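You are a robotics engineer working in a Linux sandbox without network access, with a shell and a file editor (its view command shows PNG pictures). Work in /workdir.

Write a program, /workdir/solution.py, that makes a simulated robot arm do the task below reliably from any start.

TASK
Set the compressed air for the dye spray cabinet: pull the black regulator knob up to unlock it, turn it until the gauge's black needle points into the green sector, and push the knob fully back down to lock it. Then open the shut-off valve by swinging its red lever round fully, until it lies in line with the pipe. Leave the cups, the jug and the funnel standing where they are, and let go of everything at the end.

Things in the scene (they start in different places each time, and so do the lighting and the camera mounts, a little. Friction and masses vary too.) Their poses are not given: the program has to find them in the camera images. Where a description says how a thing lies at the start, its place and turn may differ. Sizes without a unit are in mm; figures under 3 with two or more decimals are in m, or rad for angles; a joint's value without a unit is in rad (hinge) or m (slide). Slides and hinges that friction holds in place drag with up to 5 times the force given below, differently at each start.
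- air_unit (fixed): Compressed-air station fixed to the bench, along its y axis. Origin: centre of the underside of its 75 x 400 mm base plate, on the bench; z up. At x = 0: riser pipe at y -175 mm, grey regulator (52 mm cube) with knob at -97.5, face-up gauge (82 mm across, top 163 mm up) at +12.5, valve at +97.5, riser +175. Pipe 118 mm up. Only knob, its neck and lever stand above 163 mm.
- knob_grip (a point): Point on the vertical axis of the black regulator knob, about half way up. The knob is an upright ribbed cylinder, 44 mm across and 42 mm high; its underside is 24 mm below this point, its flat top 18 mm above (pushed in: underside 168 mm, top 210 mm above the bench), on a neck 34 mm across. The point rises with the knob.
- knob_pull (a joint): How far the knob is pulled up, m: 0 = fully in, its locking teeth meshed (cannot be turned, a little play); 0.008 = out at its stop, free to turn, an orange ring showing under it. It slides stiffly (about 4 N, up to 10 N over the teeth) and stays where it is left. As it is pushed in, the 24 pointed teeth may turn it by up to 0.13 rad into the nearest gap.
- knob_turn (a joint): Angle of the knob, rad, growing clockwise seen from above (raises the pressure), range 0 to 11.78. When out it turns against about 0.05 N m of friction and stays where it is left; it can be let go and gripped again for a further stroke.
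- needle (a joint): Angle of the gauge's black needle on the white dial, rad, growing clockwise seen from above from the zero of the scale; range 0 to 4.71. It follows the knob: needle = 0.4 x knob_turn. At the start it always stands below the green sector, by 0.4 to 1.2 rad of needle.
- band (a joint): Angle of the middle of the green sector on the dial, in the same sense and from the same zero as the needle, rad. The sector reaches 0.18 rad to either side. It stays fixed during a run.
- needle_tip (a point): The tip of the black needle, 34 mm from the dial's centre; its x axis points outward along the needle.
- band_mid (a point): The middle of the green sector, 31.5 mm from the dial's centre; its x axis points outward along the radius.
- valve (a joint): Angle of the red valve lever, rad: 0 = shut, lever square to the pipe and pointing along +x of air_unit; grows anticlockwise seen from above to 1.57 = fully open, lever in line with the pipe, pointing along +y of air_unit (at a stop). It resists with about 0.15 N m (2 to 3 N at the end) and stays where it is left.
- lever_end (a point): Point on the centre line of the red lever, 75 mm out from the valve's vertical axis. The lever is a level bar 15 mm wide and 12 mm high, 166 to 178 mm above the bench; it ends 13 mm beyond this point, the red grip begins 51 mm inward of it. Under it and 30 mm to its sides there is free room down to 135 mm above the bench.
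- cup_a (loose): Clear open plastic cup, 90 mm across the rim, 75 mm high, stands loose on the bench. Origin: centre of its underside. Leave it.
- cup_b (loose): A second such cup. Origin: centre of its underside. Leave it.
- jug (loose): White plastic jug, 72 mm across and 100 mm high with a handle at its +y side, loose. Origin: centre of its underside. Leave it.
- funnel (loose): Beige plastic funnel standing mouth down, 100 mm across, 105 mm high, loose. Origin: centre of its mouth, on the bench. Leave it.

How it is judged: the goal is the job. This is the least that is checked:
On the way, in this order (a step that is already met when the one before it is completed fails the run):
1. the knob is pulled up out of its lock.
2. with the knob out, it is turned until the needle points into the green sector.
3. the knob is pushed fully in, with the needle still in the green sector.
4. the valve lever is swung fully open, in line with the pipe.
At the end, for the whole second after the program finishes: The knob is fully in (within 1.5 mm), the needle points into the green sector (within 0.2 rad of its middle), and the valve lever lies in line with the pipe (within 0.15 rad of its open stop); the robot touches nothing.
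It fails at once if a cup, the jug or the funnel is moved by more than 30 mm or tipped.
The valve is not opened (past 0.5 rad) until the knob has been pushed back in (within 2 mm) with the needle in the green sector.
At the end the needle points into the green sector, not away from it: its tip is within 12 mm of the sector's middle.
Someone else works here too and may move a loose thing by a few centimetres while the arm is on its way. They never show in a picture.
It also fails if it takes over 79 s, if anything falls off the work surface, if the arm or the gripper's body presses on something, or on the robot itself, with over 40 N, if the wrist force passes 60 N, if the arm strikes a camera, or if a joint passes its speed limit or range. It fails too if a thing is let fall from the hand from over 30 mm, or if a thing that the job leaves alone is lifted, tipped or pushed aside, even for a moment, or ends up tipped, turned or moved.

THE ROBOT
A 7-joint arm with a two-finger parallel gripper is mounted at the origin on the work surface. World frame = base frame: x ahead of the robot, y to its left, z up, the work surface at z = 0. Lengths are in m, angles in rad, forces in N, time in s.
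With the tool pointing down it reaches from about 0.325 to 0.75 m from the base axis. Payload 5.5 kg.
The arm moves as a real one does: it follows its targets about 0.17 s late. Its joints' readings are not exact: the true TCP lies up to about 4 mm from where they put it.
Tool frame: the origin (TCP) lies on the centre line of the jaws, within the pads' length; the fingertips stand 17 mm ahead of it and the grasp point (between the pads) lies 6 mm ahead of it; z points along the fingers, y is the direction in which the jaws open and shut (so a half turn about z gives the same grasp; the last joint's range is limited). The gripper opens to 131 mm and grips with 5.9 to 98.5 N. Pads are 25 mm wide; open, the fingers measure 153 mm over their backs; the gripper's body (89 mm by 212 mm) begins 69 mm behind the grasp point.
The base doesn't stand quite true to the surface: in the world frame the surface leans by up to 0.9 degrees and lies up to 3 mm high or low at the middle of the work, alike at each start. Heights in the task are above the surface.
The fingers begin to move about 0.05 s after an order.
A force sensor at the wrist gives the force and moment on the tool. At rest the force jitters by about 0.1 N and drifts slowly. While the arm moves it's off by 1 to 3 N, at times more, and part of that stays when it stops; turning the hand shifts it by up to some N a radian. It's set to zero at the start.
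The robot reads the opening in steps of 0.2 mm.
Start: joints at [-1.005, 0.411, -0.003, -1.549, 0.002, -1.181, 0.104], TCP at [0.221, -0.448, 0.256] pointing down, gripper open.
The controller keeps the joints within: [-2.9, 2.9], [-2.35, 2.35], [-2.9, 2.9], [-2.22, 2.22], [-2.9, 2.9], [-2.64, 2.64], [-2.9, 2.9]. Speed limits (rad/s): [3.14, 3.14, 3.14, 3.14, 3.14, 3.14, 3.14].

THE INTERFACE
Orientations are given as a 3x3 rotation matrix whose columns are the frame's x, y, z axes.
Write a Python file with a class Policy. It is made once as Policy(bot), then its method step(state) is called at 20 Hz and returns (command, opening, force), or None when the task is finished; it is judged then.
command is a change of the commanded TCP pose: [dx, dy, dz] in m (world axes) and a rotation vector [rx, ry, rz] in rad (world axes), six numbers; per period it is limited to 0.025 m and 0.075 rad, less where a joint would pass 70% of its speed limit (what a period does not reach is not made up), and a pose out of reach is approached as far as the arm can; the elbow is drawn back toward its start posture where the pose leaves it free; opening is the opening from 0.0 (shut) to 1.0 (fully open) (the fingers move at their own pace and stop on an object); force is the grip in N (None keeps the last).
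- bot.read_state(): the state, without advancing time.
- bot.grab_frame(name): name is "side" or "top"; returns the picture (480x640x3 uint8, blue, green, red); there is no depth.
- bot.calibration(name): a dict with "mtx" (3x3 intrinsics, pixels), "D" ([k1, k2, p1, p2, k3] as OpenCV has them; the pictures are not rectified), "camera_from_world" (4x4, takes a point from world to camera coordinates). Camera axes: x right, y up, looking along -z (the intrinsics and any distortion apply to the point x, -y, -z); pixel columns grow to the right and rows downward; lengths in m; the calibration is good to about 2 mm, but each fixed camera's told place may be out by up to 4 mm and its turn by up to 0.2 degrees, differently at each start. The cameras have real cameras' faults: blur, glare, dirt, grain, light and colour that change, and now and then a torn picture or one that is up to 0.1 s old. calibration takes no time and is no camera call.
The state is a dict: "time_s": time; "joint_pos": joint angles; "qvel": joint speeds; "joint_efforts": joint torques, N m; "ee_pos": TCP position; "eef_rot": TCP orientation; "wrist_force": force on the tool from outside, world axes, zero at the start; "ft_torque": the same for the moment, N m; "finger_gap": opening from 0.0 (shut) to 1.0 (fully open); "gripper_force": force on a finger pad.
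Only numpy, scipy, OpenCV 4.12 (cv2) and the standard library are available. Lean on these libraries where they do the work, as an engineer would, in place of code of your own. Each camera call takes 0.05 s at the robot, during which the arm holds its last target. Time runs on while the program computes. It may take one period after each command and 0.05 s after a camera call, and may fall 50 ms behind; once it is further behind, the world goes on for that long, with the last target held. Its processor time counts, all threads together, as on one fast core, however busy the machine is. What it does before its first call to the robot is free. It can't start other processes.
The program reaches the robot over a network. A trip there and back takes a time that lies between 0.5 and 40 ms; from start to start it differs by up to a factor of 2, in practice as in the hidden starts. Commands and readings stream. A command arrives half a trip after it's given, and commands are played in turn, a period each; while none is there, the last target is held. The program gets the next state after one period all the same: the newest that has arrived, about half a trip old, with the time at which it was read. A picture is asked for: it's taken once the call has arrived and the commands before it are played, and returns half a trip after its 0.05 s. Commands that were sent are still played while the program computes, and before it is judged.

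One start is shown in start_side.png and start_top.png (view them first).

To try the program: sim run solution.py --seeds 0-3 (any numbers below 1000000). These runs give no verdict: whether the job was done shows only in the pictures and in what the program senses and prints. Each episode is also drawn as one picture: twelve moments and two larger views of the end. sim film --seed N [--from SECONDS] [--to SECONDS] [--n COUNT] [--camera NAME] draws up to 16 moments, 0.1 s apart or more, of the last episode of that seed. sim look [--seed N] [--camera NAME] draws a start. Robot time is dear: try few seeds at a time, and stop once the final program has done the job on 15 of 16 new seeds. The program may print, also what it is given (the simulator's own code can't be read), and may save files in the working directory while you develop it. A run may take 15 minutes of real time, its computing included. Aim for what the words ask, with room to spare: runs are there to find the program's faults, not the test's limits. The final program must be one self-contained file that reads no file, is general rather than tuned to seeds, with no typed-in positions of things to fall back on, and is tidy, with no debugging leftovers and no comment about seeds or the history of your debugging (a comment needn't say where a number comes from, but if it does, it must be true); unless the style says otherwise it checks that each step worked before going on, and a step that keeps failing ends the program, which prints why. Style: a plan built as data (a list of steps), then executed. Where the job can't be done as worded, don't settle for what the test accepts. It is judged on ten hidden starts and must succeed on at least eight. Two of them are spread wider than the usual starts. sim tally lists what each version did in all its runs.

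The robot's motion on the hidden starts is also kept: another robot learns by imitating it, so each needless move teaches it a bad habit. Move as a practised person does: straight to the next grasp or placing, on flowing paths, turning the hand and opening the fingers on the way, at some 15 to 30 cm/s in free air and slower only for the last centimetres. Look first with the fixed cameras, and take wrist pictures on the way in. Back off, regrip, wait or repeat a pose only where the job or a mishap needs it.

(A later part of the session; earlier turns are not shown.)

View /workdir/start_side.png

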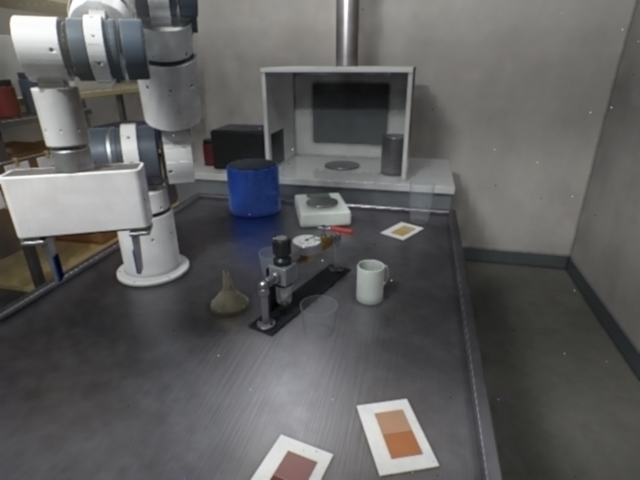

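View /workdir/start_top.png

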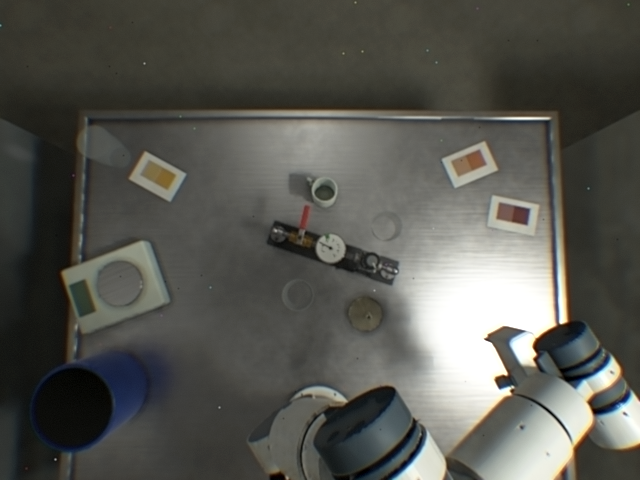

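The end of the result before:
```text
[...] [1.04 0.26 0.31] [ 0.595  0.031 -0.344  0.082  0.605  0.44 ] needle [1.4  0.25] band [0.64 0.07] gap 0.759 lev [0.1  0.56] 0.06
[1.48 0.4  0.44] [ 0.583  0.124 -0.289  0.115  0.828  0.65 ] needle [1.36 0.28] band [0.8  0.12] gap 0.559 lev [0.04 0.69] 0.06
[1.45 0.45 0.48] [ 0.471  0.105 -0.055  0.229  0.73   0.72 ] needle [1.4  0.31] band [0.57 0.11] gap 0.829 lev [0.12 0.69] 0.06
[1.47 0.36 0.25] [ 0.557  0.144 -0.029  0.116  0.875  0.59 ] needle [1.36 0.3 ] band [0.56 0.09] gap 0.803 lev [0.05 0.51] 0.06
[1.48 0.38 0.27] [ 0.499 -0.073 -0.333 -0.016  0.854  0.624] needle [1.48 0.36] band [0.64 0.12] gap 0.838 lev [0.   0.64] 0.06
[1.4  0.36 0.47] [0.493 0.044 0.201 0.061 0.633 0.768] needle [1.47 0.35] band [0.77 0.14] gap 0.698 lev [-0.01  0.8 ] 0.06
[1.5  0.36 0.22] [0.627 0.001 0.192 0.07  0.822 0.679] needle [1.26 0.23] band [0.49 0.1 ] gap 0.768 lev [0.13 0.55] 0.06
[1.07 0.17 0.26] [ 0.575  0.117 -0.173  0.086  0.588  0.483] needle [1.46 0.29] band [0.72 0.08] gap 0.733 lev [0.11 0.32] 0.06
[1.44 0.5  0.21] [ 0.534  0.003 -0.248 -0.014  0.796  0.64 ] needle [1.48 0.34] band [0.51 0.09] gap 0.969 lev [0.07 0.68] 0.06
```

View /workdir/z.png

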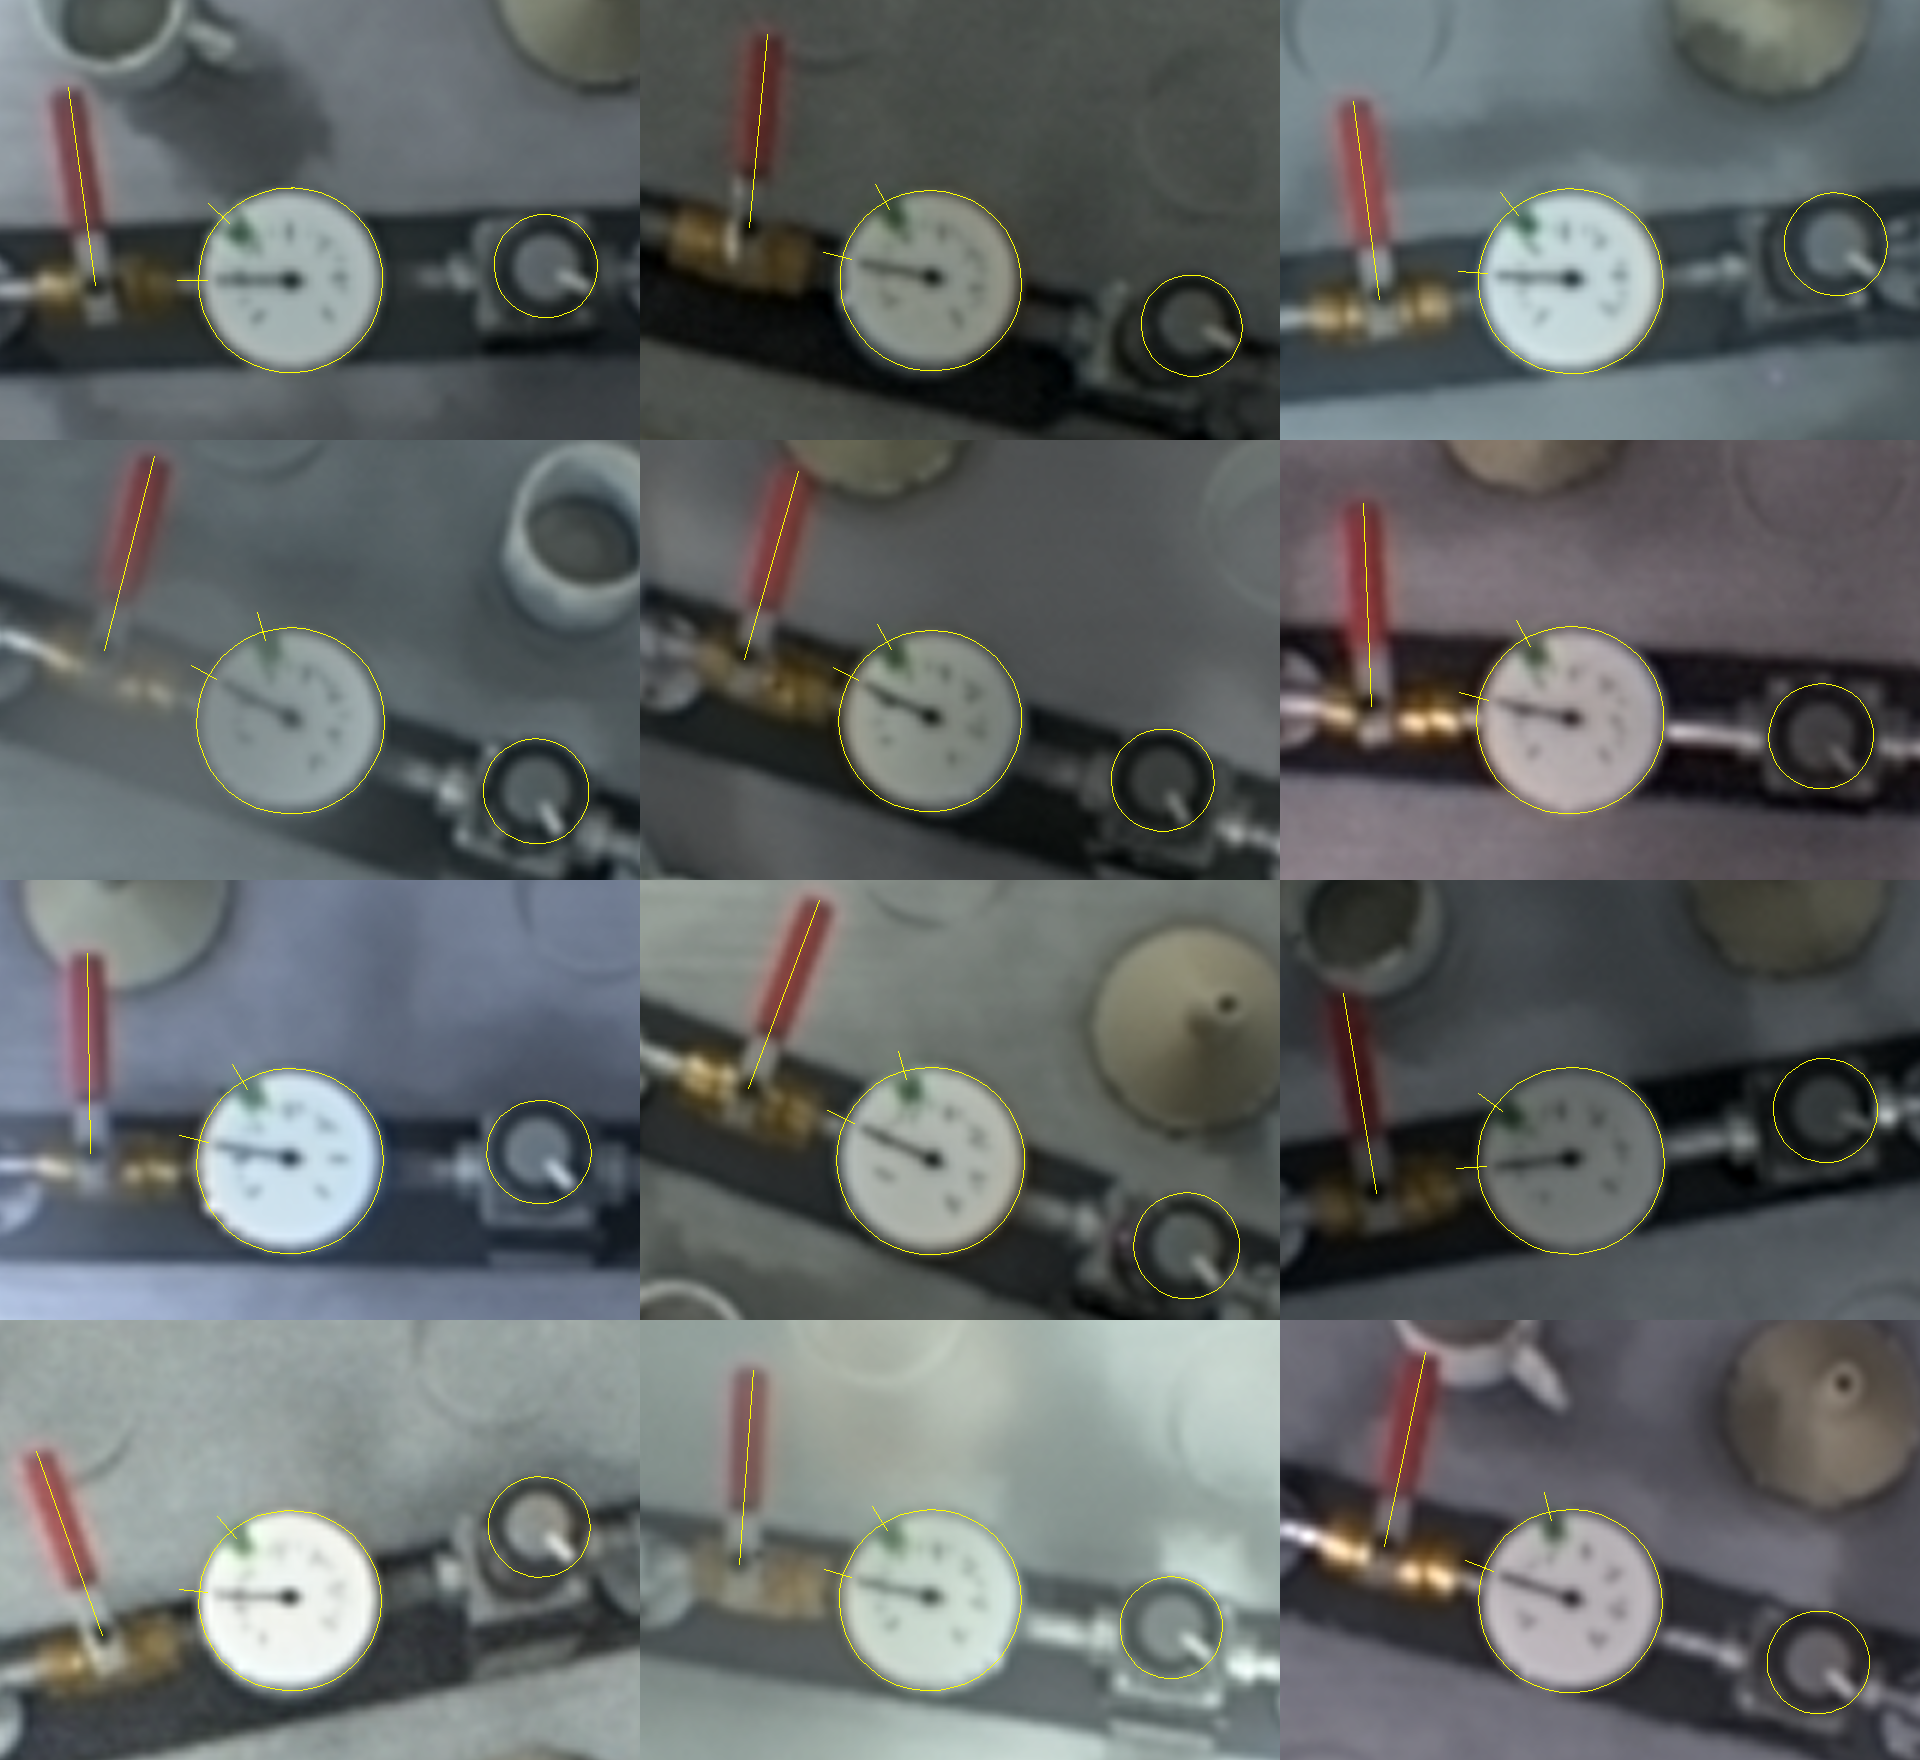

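```bash
cd /workdir; cat vis.py > exp.py; cat >> exp.py <<'E'

import pickle,time
def ease(u): return u**3*(10-15*u+6*u*u)
def down(yaw): return rot_z(yaw)@np.diag([1.,-1,-1])
class Policy:
    def __init__(s,bot):
        s.b=bot;s.g=s.run();s.log=[];s.tag='';s.pics={};s.op=1;s.f=6
    def step(s,st):
        s.st=st
        try: c=next(s.g)
        except StopIteration:
            n='data/e%d.pkl'%time.time_ns();print(n);pickle.dump((s.log,s.pics,s.b.calibration('top')),open(n,'wb'));return None
        s.log.append((s.tag,st,s.p.copy(),s.yaw));return c
    def go(s,p,yaw):
        R=down(yaw);c=np.r_[p-s.p,Rotation.from_matrix(R@s.R.T).as_rotvec()];s.p=np.array(p);s.R=R;s.yaw=yaw
        return c,s.op,s.f
    def hold(s,n):
        for i in range(n): yield s.go(s.p,s.yaw)
    def snap(s,n): s.pics[n]=[s.b.grab_frame('top'),s.b.grab_frame('side')]
    def run(s):
        s.p=s.st['ee_pos'].copy();s.R=s.st['eef_rot'];s.yaw=np.arctan2(s.R[1,0],s.R[0,0])
        P=Picture([s.b.grab_frame('top') for i in range(3)],s.b.calibration('top'))
        g,y=next(station_guesses(P));c,q=fit_dial(P,g);yaw,_=fit_plate(P,c,y)
        turn=wrap(find_needle(P,c)[0]-find_band(P,c)[0])/.4
        k=c-0.11*heading(yaw+np.pi/2);k[2]=.198;print(k,yaw,turn)
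        y0=s.yaw;y1=yaw-np.pi/2+turn
        sp=BSpline([0]*5+[1]*5,[s.p,(s.p+k)/2+[0,0,.07],k+[0,0,.11],k+[0,0,.07],k],4)
        s.tag='go';s.op=.7
        for i in range(1,61): yield s.go(sp(ease(i/60)),y0+(y1-y0)*ease(i/60))
        yield from s.hold(10);s.snap('at');F0=s.st['wrist_force'].copy()
        s.tag='close';s.op=0;s.f=10
        yield from s.hold(24)
        s.tag='centre'
        for i in range(25):
            F=s.st['wrist_force']-F0;F[2]=0
            yield s.go(s.p+F*.0002*.05,s.yaw)
        s.tag='grip';s.f=40
        yield from s.hold(6)
        s.tag='pull';z0=s.p[2]
        while s.p[2]<z0+.012 and (s.st['wrist_force']-F0)[2]>-32:
            F=s.st['wrist_force']-F0;F[2]=0
            yield s.go(s.p+F*.0001*.05+[0,0,.00025],s.yaw)
        yield from s.hold(6)
        s.tag='relax'
        for i in range(10):
            yield s.go(s.p+(s.st['wrist_force']-F0)*.0001*.05,s.yaw)
        s.tag='turn';y0=s.yaw
        for i in range(1,101):
            F=s.st['wrist_force']-F0
            if np.linalg.norm(F)>40: break
            yield s.go(s.p+F*.00015*.05,y0-turn*ease(i/100))
        yield from s.hold(6);s.snap('turned')
        s.tag='push'
        while s.p[2]>z0-.004 and (s.st['wrist_force']-F0)[2]<32:
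            F=s.st['wrist_force']-F0;F[2]=0
            yield s.go(s.p+F*.0001*.05-[0,0,.00025],s.yaw)
        yield from s.hold(6)
        s.tag='open';s.op=.6
        yield from s.hold(12);s.snap('open')
        p0=s.p.copy();y0=s.yaw;l=c+.085*heading(yaw+np.pi/2)+.07*heading(yaw);l[2]=.22
        sp=BSpline([0]*4+[1]*4,[p0,p0+[0,0,.1],l+[0,0,.07],l],3);s.tag='lever'
        for i in range(1,41):
            yield s.go(sp(ease(i/40)),y0+(yaw-y0)*ease(i/40))
            if i in(12,20,26): s.snap('w%d'%i)
        yield from s.hold(6);s.snap('lever')
E
cat > show.py <<'E'
import pickle,sys,numpy as np
np.set_printoptions(precision=2,suppress=True,linewidth=200,floatmode='fixed')
log=pickle.load(open(sys.argv[1],'rb'))[0];k=int(sys.argv[2]);tags=sys.argv[3:]
for i,(tag,st,p,yaw) in enumerate(log):
    if i%k==0 and (not tags or any(t in tag for t in tags)):
        R=st['eef_rot'];y=np.arctan2(R[1,0],R[0,0])
        print('%-7s %.2f'%(tag[:7],st['time_s']),st['ee_pos']*1e3,'e',(p-st['ee_pos'])*1e3,'yaw %.3f %.3f'%(yaw,y),'F',st['wrist_force'],'M',st['ft_torque'],'gap %.1f %.0f'%(st['finger_gap']*131,st['gripper_force']))
E
sim run exp.py --seeds 0; python3 show.py $(ls data/e*|tail -1) 2
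```

```text
seed 0: ran (17.86 s, 0.07 s of it while the program computed)
  peaks (forces smoothed over 0.04 s; joint_speed as a share of its limit): {'wrist_N': 53.52, 'joint_speed': 0.23}
  printed:
    [ 0.55834953 -0.07216995  0.198     ] -0.3442876814469156 1.898045561543833
    data/e1799213555433416759.pkl
seed 0 drawn, picture: /workdir/pics/film_13_0.png
1 run
go      0.00 [ 222.01 -447.98  255.24] e [0.03 0.03 0.01] yaw -1.112 -1.112 F [0.00 0.00 0.00] M [-0.00 -0.00 -0.01] gap 131.1 0
go      0.33 [ 222.02 -448.05  255.32] e [0.77 0.94 0.11] yaw -1.111 -1.112 F [-0.16  0.06 -0.16] M [ 0.00 -0.00 -0.01] gap 127.2 0
go      0.43 [ 222.00 -448.07  255.41] e [3.44 3.91 0.67] yaw -1.107 -1.112 F [-0.21 -0.14 -0.05] M [0.00 0.02 0.01] gap 107.3 0
go      0.53 [ 222.75 -447.76  255.96] e [8.16 9.72 1.44] yaw -1.098 -1.113 F [-0.71  0.04 -0.52] M [-0.02  0.08 -0.01] gap 93.9 0
go      0.63 [ 225.62 -446.44  257.65] e [14.28 18.44  1.87] yaw -1.083 -1.109 F [-0.30 -0.78 -0.05] M [-0.10  0.01  0.01] gap 91.9 0
go      0.73 [ 229.66 -440.14  258.47] e [23.17 26.60  3.99] yaw -1.062 -1.102 F [-0.90 -0.57 -0.45] M [-0.02  0.04  0.02] gap 91.7 0
go      0.83 [ 236.66 -430.58  260.25] e [33.22 36.09  5.88] yaw -1.034 -1.090 F [-1.70 -0.87  0.22] M [-0.04  0.08  0.00] gap 91.7 0
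go      0.93 [ 249.46 -417.14  263.02] e [41.48 46.17  7.34] yaw -0.999 -1.069 F [-0.79 -0.68 -1.18] M [-0.06  0.04  0.00] gap 91.7 0
go      1.03 [ 266.55 -399.73  266.66] e [49.02 56.29  8.20] yaw -0.957 -1.043 F [-0.51 -0.16  0.64] M [-0.07  0.06  0.01] gap 91.7 0
go      1.13 [ 286.91 -377.39  270.89] e [56.18 64.70  8.40] yaw -0.909 -1.009 F [-0.35  0.09 -0.34] M [-0.05  0.07  0.01] gap 91.7 0
go      1.23 [ 311.05 -351.09  275.46] e [61.44 71.24  7.77] yaw -0.855 -0.969 F [-0.78 -0.22 -0.43] M [-0.04  0.05 -0.00] gap 91.7 0
go      1.33 [ 338.16 -321.46  280.04] e [64.40 75.21  6.24] yaw -0.796 -0.921 F [-1.78 -0.01 -0.30] M [-0.03  0.03  0.00] gap 91.7 0
go      1.43 [ 366.76 -289.24  283.85] e [65.25 75.90  4.20] yaw -0.733 -0.868 F [ 0.42 -1.42  0.40] M [-0.03 -0.04  0.02] gap 91.7 0
go      1.53 [ 394.16 -254.86  285.34] e [65.45 72.36  2.86] yaw -0.667 -0.809 F [-1.20  0.74 -1.35] M [ 0.02  0.02 -0.01] gap 91.7 0
go      1.63 [ 424.14 -222.67  290.79] e [60.15 67.75 -4.26] yaw -0.599 -0.746 F [-0.07  0.09  2.26] M [ 0.02 -0.02  0.01] gap 91.7 0
go      1.73 [ 451.81 -191.66  291.87] e [53.48 60.21 -8.92] yaw -0.530 -0.680 F [0.39 1.01 0.09] M [0.03 0.00 0.00] gap 91.7 0
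go      1.83 [ 476.67 -163.30  290.35] e [ 45.58  50.80 -12.81] yaw -0.463 -0.612 F [-0.27  0.70  0.06] M [ 0.07 -0.03  0.02] gap 91.7 0
go      1.93 [ 498.14 -138.81  287.00] e [ 37.05  40.76 -16.51] yaw -0.397 -0.546 F [0.68 0.70 0.56] M [ 0.06 -0.02  0.00] gap 91.7 0
go      2.03 [ 515.66 -118.65  281.83] e [ 28.79  30.95 -19.70] yaw -0.334 -0.480 F [0.60 0.99 0.30] M [ 0.09 -0.02  0.00] gap 91.7 0
go      2.13 [ 528.49 -103.11  274.51] e [ 22.14  22.31 -21.59] yaw -0.275 -0.412 F [-1.01  0.73  0.76] M [ 0.08  0.02 -0.00] gap 91.7 0
go      2.23 [538.69 -91.97 264.94] e [ 15.75  15.42 -21.63] yaw -0.221 -0.350 F [-0.62  0.72 -0.06] M [ 0.05 -0.01 -0.01] gap 91.7 0
go      2.33 [545.61 -84.23 255.79] e [ 10.96  10.07 -21.95] yaw -0.172 -0.291 F [-0.71  1.16 -0.31] M [0.04 0.04 0.00] gap 91.7 0
go      2.43 [552.34 -79.42 247.95] e [  5.31   6.46 -22.99] yaw -0.130 -0.238 F [-0.51  0.19 -0.19] M [ 0.03 -0.01  0.02] gap 91.7 0
go      2.53 [555.95 -76.31 239.19] e [  2.17   3.87 -22.11] yaw -0.095 -0.189 F [-2.18 -0.39  0.41] M [-0.00  0.05  0.01] gap 91.7 0
go      2.63 [557.77 -73.08 230.03] e [  0.52   0.84 -19.56] yaw -0.067 -0.143 F [-1.06 -0.22 -0.07] M [ 0.00  0.01 -0.00] gap 91.7 0
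go      2.73 [559.23 -70.19 221.87] e [ -0.89  -2.00 -16.55] yaw -0.046 -0.104 F [-0.59  0.50 -0.92] M [ 0.03 -0.01  0.01] gap 91.7 0
go      2.83 [559.47 -70.06 214.90] e [ -1.12  -2.11 -13.23] yaw -0.032 -0.074 F [-0.71  0.17  0.10] M [0.02 0.02 0.01] gap 91.7 0
go      2.93 [558.52 -71.56 208.59] e [-0.17 -0.61 -9.17] yaw -0.023 -0.053 F [-0.86 -0.10 -0.29] M [0.00 0.04 0.01] gap 91.7 0
go      3.03 [558.08 -72.61 204.04] e [ 0.27  0.44 -5.72] yaw -0.018 -0.037 F [-0.83 -0.62 -0.19] M [0.01 0.04 0.01] gap 91.7 0
go      3.13 [558.00 -73.55 201.30] e [ 0.35  1.38 -3.29] yaw -0.017 -0.025 F [-1.15 -0.24 -0.51] M [0.00 0.04 0.01] gap 91.7 0
go      3.23 [557.50 -73.45 199.52] e [ 0.85  1.28 -1.52] yaw -0.017 -0.020 F [-0.98 -0.65 -0.50] M [0.01 0.03 0.02] gap 91.7 0
go      3.33 [556.32 -72.96 198.10] e [ 2.03  0.79 -0.10] yaw -0.017 -0.018 F [-1.03 -0.33 -0.13] M [-0.00  0.02  0.01] gap 91.7 0
go      3.43 [555.07 -72.76 197.11] e [3.28 0.59 0.89] yaw -0.017 -0.017 F [-1.77 -0.32 -0.34] M [0.00 0.08 0.02] gap 91.7 0
go      3.53 [555.96 -72.74 197.55] e [2.39 0.57 0.45] yaw -0.017 -0.017 F [-1.07 -0.02 -0.22] M [0.02 0.02 0.01] gap 91.7 0
go      3.63 [556.66 -72.71 197.90] e [1.68 0.54 0.10] yaw -0.017 -0.017 F [-1.52 -0.33 -0.49] M [0.01 0.03 0.00] gap 91.7 0
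close   3.73 [556.98 -72.68 198.02] e [ 1.37  0.51 -0.02] yaw -0.017 -0.018 F [-1.22 -0.20 -0.38] M [0.02 0.04 0.02] gap 91.7 0
close   3.95 [557.39 -72.63 198.12] e [ 0.96  0.46 -0.12] yaw -0.017 -0.018 F [-1.27 -0.24 -0.25] M [ 0.01  0.04 -0.00] gap 87.9 0
close   4.05 [557.52 -72.61 198.21] e [ 0.83  0.44 -0.21] yaw -0.017 -0.018 F [-1.29 -0.30 -0.32] M [0.02 0.04 0.01] gap 68.2 0
close   4.15 [557.63 -72.74 198.25] e [ 0.72  0.57 -0.25] yaw -0.017 -0.018 F [-1.55 -0.02 -0.06] M [0.01 0.04 0.02] gap 45.1 0
close   4.25 [557.59 -73.18 198.35] e [ 0.76  1.01 -0.35] yaw -0.017 -0.018 F [-1.87 -2.06  1.05] M [-0.43  0.21  0.01] gap 43.8 10
close   4.35 [557.60 -73.18 198.35] e [ 0.75  1.01 -0.35] yaw -0.017 -0.018 F [-2.33 -2.29  1.18] M [-0.42  0.31  0.03] gap 43.8 10
close   4.45 [557.60 -73.17 198.33] e [ 0.75  1.00 -0.33] yaw -0.017 -0.018 F [-2.85 -2.29  1.84] M [-0.46  0.42  0.01] gap 43.8 10
close   4.55 [557.60 -73.18 198.33] e [ 0.75  1.01 -0.33] yaw -0.017 -0.018 F [-2.34 -2.77  1.83] M [-0.60  0.32  0.02] gap 43.8 10
close   4.65 [557.60 -73.17 198.34] e [ 0.75  1.00 -0.34] yaw -0.017 -0.018 F [-2.03 -3.19  1.53] M [-0.71  0.26  0.02] gap 43.8 10
close   4.75 [557.59 -73.17 198.35] e [ 0.76  1.00 -0.35] yaw -0.017 -0.018 F [-1.81 -4.07  1.57] M [-0.85  0.18  0.01] gap 43.8 10
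close   4.85 [557.58 -73.16 198.34] e [ 0.77  0.99 -0.34] yaw -0.017 -0.018 F [-1.53 -4.56  1.06] M [-0.96  0.13  0.03] gap 43.8 10
close   4.95 [557.57 -73.17 198.35] e [ 0.78  1.00 -0.35] yaw -0.017 -0.018 F [-1.19 -4.70  0.88] M [-1.08  0.04  0.02] gap 43.8 10
centre  5.05 [557.55 -73.16 198.34] e [ 0.79  0.94 -0.34] yaw -0.017 -0.018 F [-1.23 -5.32  0.91] M [-1.21 -0.01  0.03] gap 43.8 10
centre  5.15 [557.56 -73.16 198.35] e [ 0.79  0.83 -0.35] yaw -0.017 -0.018 F [-1.06 -5.45  0.65] M [-1.25 -0.02  0.01] gap 43.8 10
centre  5.25 [557.56 -73.16 198.35] e [ 0.79  0.73 -0.35] yaw -0.017 -0.018 F [-1.18 -5.70  0.82] M [-1.20 -0.01  0.03] gap 43.8 10
centre  5.35 [557.56 -73.17 198.34] e [ 0.80  0.64 -0.34] yaw -0.017 -0.018 F [-0.92 -4.89  1.41] M [-1.17 -0.01  0.01] gap 43.8 10
centre  5.45 [557.56 -73.18 198.35] e [ 0.80  0.55 -0.35] yaw -0.017 -0.018 F [-1.02 -5.08  1.21] M [-1.18 -0.02  0.01] gap 43.8 10
centre  5.55 [557.56 -73.18 198.34] e [ 0.81  0.46 -0.34] yaw -0.017 -0.018 F [-0.79 -5.30  1.50] M [-1.16 -0.06  0.02] gap 43.8 10
centre  5.65 [557.54 -73.20 198.33] e [ 0.83  0.37 -0.33] yaw -0.017 -0.018 F [-0.91 -4.98  1.50] M [-1.15 -0.09  0.00] gap 43.8 10
centre  5.75 [557.54 -73.19 198.34] e [ 0.84  0.27 -0.34] yaw -0.017 -0.018 F [-0.63 -4.98  1.44] M [-1.11 -0.11  0.01] gap 43.8 10
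centre  5.85 [557.54 -73.21 198.33] e [ 0.86  0.20 -0.33] yaw -0.017 -0.018 F [-0.62 -4.77  1.80] M [-1.07 -0.10  0.01] gap 43.8 10
centre  5.95 [557.53 -73.23 198.32] e [ 0.87  0.13 -0.32] yaw -0.017 -0.018 F [-0.49 -4.45  2.06] M [-0.99 -0.12 -0.00] gap 43.8 10
centre  6.05 [557.54 -73.23 198.33] e [ 0.88  0.05 -0.33] yaw -0.017 -0.018 F [-0.69 -4.16  2.54] M [-0.88 -0.10 -0.01] gap 43.8 10
centre  6.15 [557.54 -73.26 198.33] e [ 0.89  0.01 -0.33] yaw -0.017 -0.018 F [-0.46 -3.68  2.72] M [-0.78 -0.10 -0.01] gap 43.8 10
centre  6.25 [557.54 -73.27 198.32] e [ 0.91 -0.03 -0.32] yaw -0.017 -0.018 F [-0.79 -3.00  3.26] M [-0.67 -0.07  0.00] gap 43.8 10
grip    6.35 [557.54 -73.30 198.32] e [ 0.91 -0.01 -0.32] yaw -0.017 -0.018 F [-0.75 -2.42  3.88] M [-0.55 -0.06 -0.00] gap 43.4 40
grip    6.45 [557.54 -73.32 198.32] e [ 0.90  0.01 -0.32] yaw -0.017 -0.018 F [-0.94 -2.00  4.02] M [-0.43 -0.04  0.01] gap 43.4 40
grip    6.55 [557.55 -73.31 198.31] e [ 0.90  0.01 -0.31] yaw -0.017 -0.018 F [-0.86 -1.66  4.42] M [-0.30 -0.03  0.00] gap 43.4 40
pull    6.65 [557.55 -73.34 198.32] e [0.90 0.02 0.18] yaw -0.017 -0.018 F [-1.02 -1.24  4.50] M [-0.20 -0.03 -0.00] gap 43.4 40
pull    6.75 [557.54 -73.35 198.32] e [0.92 0.02 0.68] yaw -0.017 -0.018 F [-0.39 -0.83  3.88] M [-0.15 -0.14 -0.01] gap 43.4 40
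pull    6.85 [557.52 -73.34 198.35] e [0.95 0.01 1.15] yaw -0.017 -0.018 F [ 0.66 -1.21  0.01] M [-0.19 -0.39 -0.02] gap 43.4 40
pull    6.95 [557.48 -73.34 198.39] e [ 1.02 -0.00  1.61] yaw -0.017 -0.018 F [ 1.83 -1.42 -5.23] M [-0.30 -0.72  0.01] gap 43.4 40
pull    7.05 [557.45 -73.33 198.46] e [ 1.10 -0.03  2.04] yaw -0.017 -0.018 F [  3.83  -2.30 -12.09] M [-0.45 -1.18  0.02] gap 43.4 40
pull    7.15 [557.44 -73.34 198.90] e [ 1.15 -0.04  2.10] yaw -0.017 -0.018 F [  3.88  -1.94 -13.23] M [-0.41 -1.24  0.02] gap 43.4 40
pull    7.25 [557.43 -73.36 199.41] e [ 1.22 -0.04  2.09] yaw -0.017 -0.018 F [  3.82  -1.92 -13.31] M [-0.41 -1.23  0.02] gap 43.4 40
pull    7.35 [557.42 -73.35 199.96] e [ 1.28 -0.06  2.04] yaw -0.017 -0.018 F [  3.97  -1.67 -12.65] M [-0.39 -1.17  0.02] gap 43.4 40
pull    7.45 [557.42 -73.35 200.56] e [ 1.32 -0.08  1.94] yaw -0.017 -0.018 F [  3.85  -1.55 -12.81] M [-0.27 -1.16  0.01] gap 43.4 40
pull    7.55 [557.42 -73.38 201.18] e [ 1.38 -0.06  1.82] yaw -0.017 -0.018 F [  3.61  -0.93 -12.71] M [-0.15 -1.11  0.02] gap 43.4 40
pull    7.65 [557.43 -73.37 201.73] e [ 1.42 -0.07  1.77] yaw -0.017 -0.018 F [  3.36  -0.64 -12.80] M [-0.03 -1.06  0.03] gap 43.4 40
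pull    7.75 [557.42 -73.37 202.24] e [ 1.46 -0.07  1.76] yaw -0.017 -0.018 F [  3.01   0.09 -13.06] M [ 0.08 -0.99  0.03] gap 43.4 40
pull    7.85 [557.43 -73.38 202.72] e [ 1.50 -0.06  1.78] yaw -0.017 -0.018 F [  2.91   0.44 -12.96] M [ 0.20 -0.93 -0.00] gap 43.4 40
pull    7.95 [557.43 -73.39 203.20] e [ 1.54 -0.03  1.80] yaw -0.017 -0.018 F [  2.71   1.05 -12.86] M [ 0.33 -0.88  0.02] gap 43.4 40
pull    8.05 [557.44 -73.40 203.67] e [ 1.56 -0.01  1.83] yaw -0.017 -0.018 F [  2.41   1.65 -13.06] M [ 0.44 -0.78  0.02] gap 43.4 40
pull    8.15 [557.44 -73.41 204.10] e [1.60 0.02 1.90] yaw -0.017 -0.018 F [  1.96   1.96 -12.73] M [ 0.53 -0.74  0.02] gap 43.4 40
pull    8.25 [557.45 -73.42 204.54] e [1.62 0.05 1.96] yaw -0.017 -0.018 F [  1.68   1.95 -12.58] M [ 0.64 -0.66  0.03] gap 43.4 40
pull    8.35 [557.46 -73.42 204.98] e [1.64 0.08 2.02] yaw -0.017 -0.018 F [  1.12   2.26 -12.36] M [ 0.75 -0.60 -0.00] gap 43.4 40
pull    8.45 [557.46 -73.43 205.40] e [1.66 0.12 2.10] yaw -0.017 -0.018 F [  0.97   2.93 -12.42] M [ 0.83 -0.52  0.01] gap 43.4 40
pull    8.55 [557.46 -73.44 205.80] e [1.68 0.16 2.20] yaw -0.017 -0.018 F [  0.58   3.10 -12.85] M [ 0.89 -0.46  0.02] gap 43.4 40
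pull    8.65 [557.47 -73.43 206.27] e [1.69 0.19 2.23] yaw -0.017 -0.018 F [  0.61   2.91 -13.18] M [ 0.95 -0.40  0.02] gap 43.4 40
pull    8.75 [557.42 -73.43 206.60] e [1.77 0.21 2.40] yaw -0.017 -0.018 F [  1.81   2.44 -20.69] M [ 0.74 -0.76 -0.00] gap 43.4 40
pull    8.85 [557.36 -73.41 206.72] e [1.87 0.21 2.78] yaw -0.017 -0.018 F [  3.65   1.41 -30.16] M [ 0.45 -1.18  0.03] gap 43.4 40
pull    8.95 [557.33 -73.40 206.86] e [1.90 0.20 2.64] yaw -0.017 -0.018 F [  5.02   0.33 -39.15] M [ 0.17 -1.62  0.03] gap 43.4 40
pull    9.05 [557.31 -73.40 206.91] e [1.92 0.20 2.59] yaw -0.017 -0.018 F [  6.07  -0.59 -43.09] M [-0.01 -1.82  0.02] gap 43.4 40
pull    9.15 [557.29 -73.37 206.94] e [1.94 0.17 2.56] yaw -0.017 -0.018 F [  6.60  -0.85 -45.15] M [-0.10 -1.93  0.02] gap 43.4 40
relax   9.25 [557.28 -73.37 206.96] e [2.03 0.16 2.08] yaw -0.017 -0.018 F [  6.85  -0.96 -46.66] M [-0.15 -2.01  0.03] gap 43.4 40
relax   9.35 [557.26 -73.39 206.99] e [2.13 0.17 1.58] yaw -0.017 -0.018 F [  7.51  -1.28 -48.07] M [-0.19 -2.12  0.03] gap 43.4 40
relax   9.45 [557.23 -73.38 206.99] e [2.25 0.15 1.09] yaw -0.017 -0.018 F [  8.03  -1.32 -49.05] M [-0.24 -2.27  0.03] gap 43.4 40
relax   9.55 [557.22 -73.38 207.01] e [2.37 0.14 0.58] yaw -0.017 -0.018 F [  8.64  -1.44 -49.72] M [-0.26 -2.43  0.03] gap 43.4 40
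relax   9.65 [557.20 -73.37 207.02] e [2.49 0.11 0.07] yaw -0.017 -0.018 F [  9.18  -1.82 -50.47] M [-0.31 -2.59  0.02] gap 43.4 40
turn    9.75 [557.18 -73.36 207.02] e [2.51 0.11 0.07] yaw -0.017 -0.018 F [  9.63  -1.93 -51.38] M [-0.32 -2.72  0.02] gap 43.4 40
turn    9.85 [557.20 -73.37 207.03] e [2.48 0.12 0.06] yaw -0.017 -0.018 F [  9.45  -1.60 -51.07] M [-0.30 -2.58  0.03] gap 43.4 40
turn    9.95 [557.18 -73.37 207.02] e [2.51 0.12 0.07] yaw -0.017 -0.018 F [  9.39  -1.66 -51.38] M [-0.33 -2.58  0.02] gap 43.4 40
push    10.17 [557.17 -73.36 207.05] e [ 2.63  0.08 -0.46] yaw -0.017 -0.018 F [  9.53  -1.83 -52.27] M [-0.35 -2.67  0.02] gap 43.4 40
push    10.27 [557.18 -73.36 207.05] e [ 2.72  0.07 -0.96] yaw -0.017 -0.018 F [  9.58  -1.61 -52.45] M [-0.33 -2.65  0.05] gap 43.4 40
push    10.37 [557.18 -73.36 207.04] e [ 2.82  0.06 -1.45] yaw -0.017 -0.018 F [  8.75  -1.66 -51.90] M [-0.30 -2.47  0.02] gap 43.4 40
push    10.47 [557.21 -73.38 207.04] e [ 2.89  0.06 -1.95] yaw -0.017 -0.018 F [  8.42  -1.33 -51.42] M [-0.25 -2.29  0.03] gap 43.4 40
push    10.57 [557.25 -73.40 207.02] e [ 2.94  0.07 -2.43] yaw -0.017 -0.018 F [  6.85  -1.14 -48.55] M [-0.12 -1.97  0.03] gap 43.4 40
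push    10.67 [557.29 -73.39 206.96] e [ 2.97  0.06 -2.87] yaw -0.017 -0.018 F [  5.70  -0.02 -42.67] M [ 0.10 -1.62  0.03] gap 43.4 40
push    10.77 [557.33 -73.41 206.93] e [ 2.98  0.09 -3.34] yaw -0.017 -0.018 F [  4.16   0.74 -38.32] M [ 0.28 -1.30  0.04] gap 43.4 40
push    10.87 [557.40 -73.42 206.85] e [ 2.95  0.12 -3.76] yaw -0.017 -0.018 F [  1.62   1.92 -32.00] M [ 0.62 -0.67  0.04] gap 43.4 40
push    10.97 [557.59 -73.47 206.69] e [ 2.75  0.21 -4.10] yaw -0.017 -0.018 F [ -4.07   4.68 -18.36] M [1.31 0.70 0.03] gap 43.4 40
push    11.07 [557.68 -73.48 206.54] e [ 2.60  0.28 -4.45] yaw -0.017 -0.018 F [-7.02  6.36 -8.17] M [1.72 1.47 0.00] gap 43.4 40
push    11.17 [557.72 -73.49 206.50] e [ 2.49  0.35 -4.91] yaw -0.017 -0.018 F [-8.69  6.56 -5.12] M [1.82 1.80 0.02] gap 43.4 40
push    11.27 [557.75 -73.50 206.46] e [ 2.38  0.43 -5.37] yaw -0.017 -0.018 F [-9.75  7.01 -2.40] M [1.92 2.09 0.01] gap 43.4 40
push    11.37 [557.79 -73.50 206.41] e [ 2.25  0.51 -5.82] yaw -0.017 -0.018 F [-11.33   7.34   0.51] M [2.02 2.43 0.03] gap 43.4 40
push    11.47 [557.83 -73.52 206.39] e [ 2.10  0.60 -6.30] yaw -0.017 -0.018 F [-12.67   7.71   2.85] M [2.13 2.77 0.02] gap 43.4 40
push    11.57 [557.88 -73.50 206.35] e [ 1.92  0.67 -6.76] yaw -0.017 -0.018 F [-13.81   8.12   5.59] M [2.21 3.09 0.02] gap 43.4 40
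push    11.67 [557.91 -73.50 206.32] e [ 1.75  0.75 -7.23] yaw -0.017 -0.018 F [-15.37   8.12   8.00] M [2.29 3.44 0.02] gap 43.4 40
push    11.77 [557.96 -73.50 206.28] e [ 1.55  0.84 -7.69] yaw -0.017 -0.018 F [-16.57   8.51  10.13] M [2.36 3.76 0.02] gap 43.4 40
push    11.87 [557.98 -73.52 206.21] e [ 1.36  0.94 -8.12] yaw -0.017 -0.018 F [-18.00   8.56  11.41] M [2.39 4.07 0.04] gap 43.4 40
push    11.97 [557.97 -73.49 205.80] e [ 1.22  1.00 -8.21] yaw -0.017 -0.018 F [-17.38   8.70  11.23] M [2.34 3.99 0.04] gap 43.4 40
push    12.07 [557.96 -73.49 205.33] e [ 1.07  1.09 -8.23] yaw -0.017 -0.018 F [-16.69   8.04  11.23] M [2.29 3.90 0.04] gap 43.4 40
push    12.17 [557.94 -73.48 204.87] e [ 0.94  1.16 -8.28] yaw -0.017 -0.018 F [-16.69   8.08  11.16] M [2.25 3.82 0.03] gap 43.4 40
push    12.27 [557.92 -73.47 204.43] e [ 0.80  1.23 -8.34] yaw -0.017 -0.018 F [-16.55   7.67  11.22] M [2.21 3.75 0.04] gap 43.4 40
push    12.37 [557.91 -73.46 203.97] e [ 0.66  1.30 -8.38] yaw -0.017 -0.018 F [-15.94   7.89  11.33] M [2.16 3.68 0.04] gap 43.4 40
push    12.47 [557.90 -73.46 203.52] e [ 0.53  1.39 -8.43] yaw -0.017 -0.018 F [-15.87   7.93  11.45] M [2.09 3.60 0.04] gap 43.4 40
push    12.57 [557.88 -73.44 203.07] e [ 0.40  1.44 -8.48] yaw -0.017 -0.018 F [-15.39   7.71  11.14] M [2.04 3.54 0.04] gap 43.4 40
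push    12.67 [557.87 -73.45 202.61] e [ 0.28  1.53 -8.52] yaw -0.017 -0.018 F [-15.41   7.10  11.33] M [2.00 3.44 0.05] gap 43.4 40
push    12.77 [557.85 -73.45 202.16] e [ 0.22  1.57 -8.32] yaw -0.017 -0.018 F [-14.79   6.99  11.42] M [1.95 3.38 0.05] gap 43.4 40
push    12.87 [557.84 -73.45 201.72] e [ 0.23  1.57 -7.88] yaw -0.017 -0.019 F [-14.53   6.81  11.37] M [1.92 3.32 0.03] gap 43.4 40
push    12.97 [557.84 -73.43 201.47] e [ 0.23  1.55 -7.63] yaw -0.017 -0.019 F [-14.27   6.57  11.49] M [1.88 3.25 0.05] gap 43.4 40
open    13.07 [557.84 -73.43 201.40] e [ 0.23  1.55 -7.56] yaw -0.017 -0.019 F [-14.01   6.81  11.31] M [1.86 3.27 0.02] gap 43.4 40
open    13.17 [560.90 -74.27 201.64] e [-2.83  2.39 -7.80] yaw -0.017 -0.018 F [-1.79 -0.72  1.60] M [-0.07  0.11  0.01] gap 47.3 0
open    13.27 [561.88 -74.59 200.97] e [-3.81  2.70 -7.12] yaw -0.017 -0.019 F [-0.12 -0.41  0.24] M [-0.04 -0.08  0.01] gap 67.1 0
open    13.37 [559.80 -74.57 198.57] e [-1.73  2.69 -4.73] yaw -0.017 -0.019 F [-1.23 -0.32  0.11] M [0.00 0.05 0.01] gap 77.2 0
open    13.47 [558.46 -73.91 196.47] e [-0.38  2.03 -2.63] yaw -0.017 -0.019 F [-1.46  0.30 -0.12] M [0.05 0.04 0.02] gap 78.5 0
open    13.57 [557.74 -73.92 195.47] e [ 0.33  2.03 -1.63] yaw -0.017 -0.019 F [-1.62 -0.28 -0.03] M [-0.01  0.02  0.01] gap 78.5 0
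lever   13.67 [557.43 -73.46 194.93] e [ 0.65  1.58 -1.04] yaw -0.017 -0.019 F [-1.01 -0.22 -0.05] M [0.01 0.04 0.03] gap 78.7 0
lever   13.88 [557.10 -72.91 194.42] e [0.98 1.03 0.55] yaw -0.018 -0.018 F [-1.00 -0.35 -0.25] M [ 0.01  0.02 -0.00] gap 78.7 0
lever   13.98 [557.09 -72.83 194.40] e [1.08 1.07 4.18] yaw -0.022 -0.018 F [-1.11 -0.29  0.22] M [ 0.01  0.02 -0.00] gap 78.7 0
lever   14.08 [557.05 -72.70 194.37] e [ 1.66  1.58 11.12] yaw -0.030 -0.018 F [-0.77 -0.26  0.13] M [ 0.01 -0.01  0.01] gap 78.7 0
lever   14.18 [554.27 -72.41 194.80] e [ 6.14  3.35 20.79] yaw -0.043 -0.022 F [-1.93 -0.22 -0.47] M [ 0.02  0.09 -0.01] gap 78.7 0
lever   14.28 [554.85 -72.10 200.36] e [ 9.48  7.78 27.65] yaw -0.060 -0.031 F [-1.35 -0.41 -1.01] M [-0.00  0.04  0.02] gap 78.7 0
lever   14.38 [557.79 -71.13 212.21] e [13.72 15.50 29.05] yaw -0.082 -0.046 F [-1.15 -1.31 -0.24] M [-0.03  0.04  0.02] gap 78.7 0
lever   14.60 [565.74 -61.12 232.58] e [16.82 18.85 21.01] yaw -0.107 -0.070 F [-1.20 -0.00 -0.35] M [ 0.00  0.03 -0.01] gap 78.7 0
lever   14.70 [569.05 -56.18 240.68] e [28.29 31.79 22.68] yaw -0.135 -0.088 F [-2.07 -1.32 -1.70] M [-0.09  0.15  0.01] gap 78.7 0
lever   14.80 [580.78 -44.78 255.71] e [34.05 41.55 13.62] yaw -0.165 -0.110 F [-1.54 -1.11  1.54] M [-0.07  0.06 -0.00] gap 78.7 0
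lever   14.90 [594.75 -28.13 265.87] e [38.55 47.24  5.03] yaw -0.196 -0.135 F [-2.25 -1.21 -0.09] M [-0.04  0.08  0.02] gap 78.7 0
lever   15.12 [620.59   7.29 272.45] e [30.20 32.97 -4.26] yaw -0.226 -0.175 F [-2.70  0.29 -0.94] M [0.03 0.18 0.00] gap 78.7 0
lever   15.22 [631.51  15.77 275.78] e [ 34.06  42.37 -13.80] yaw -0.254 -0.201 F [-1.55 -1.52  1.07] M [-0.17  0.10  0.01] gap 78.7 0
lever   15.32 [647.14  35.53 273.51] e [ 29.48  35.98 -20.04] yaw -0.280 -0.224 F [-1.60  0.37 -0.12] M [0.04 0.01 0.01] gap 78.7 0
lever   15.54 [667.48  64.82 260.04] e [ 16.32  15.37 -15.93] yaw -0.301 -0.260 F [-1.86  0.22 -0.93] M [0.06 0.10 0.02] gap 78.7 0
lever   15.64 [675.29  68.09 258.02] e [ 12.43  16.84 -22.71] yaw -0.318 -0.282 F [ 0.10 -1.58  1.30] M [-0.09 -0.01  0.01] gap 78.7 0
lever   15.74 [680.87  76.97 248.21] e [  8.56  10.02 -20.03] yaw -0.331 -0.299 F [0.38 0.43 0.39] M [ 0.06 -0.02  0.01] gap 78.7 0
lever   15.84 [683.53  82.73 237.55] e [  6.43   4.91 -14.23] yaw -0.339 -0.314 F [-0.65  0.71 -0.53] M [0.07 0.02 0.00] gap 78.7 0
lever   15.94 [686.55  85.35 230.04] e [ 3.50  2.40 -9.25] yaw -0.343 -0.327 F [-0.80  0.47 -0.77] M [0.03 0.02 0.01] gap 78.7 0
lever   16.04 [689.62  86.54 226.77] e [ 0.44  1.22 -6.74] yaw -0.344 -0.337 F [-0.29 -0.36  0.16] M [ 0.02 -0.01 -0.00] gap 78.7 0
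lever   16.14 [690.21  86.60 224.26] e [-0.16  1.16 -4.26] yaw -0.344 -0.343 F [-0.57  0.02 -0.02] M [0.01 0.02 0.01] gap 78.7 0
lever   16.24 [689.57  87.04 222.13] e [ 0.49  0.72 -2.13] yaw -0.344 -0.345 F [-0.94 -0.38 -0.04] M [0.01 0.02 0.01] gap 78.7 0
lever   16.34 [689.36  88.04 221.31] e [ 0.69 -0.28 -1.31] yaw -0.344 -0.344 F [-0.87 -0.20  0.08] M [0.02 0.03 0.01] gap 78.7 0
```

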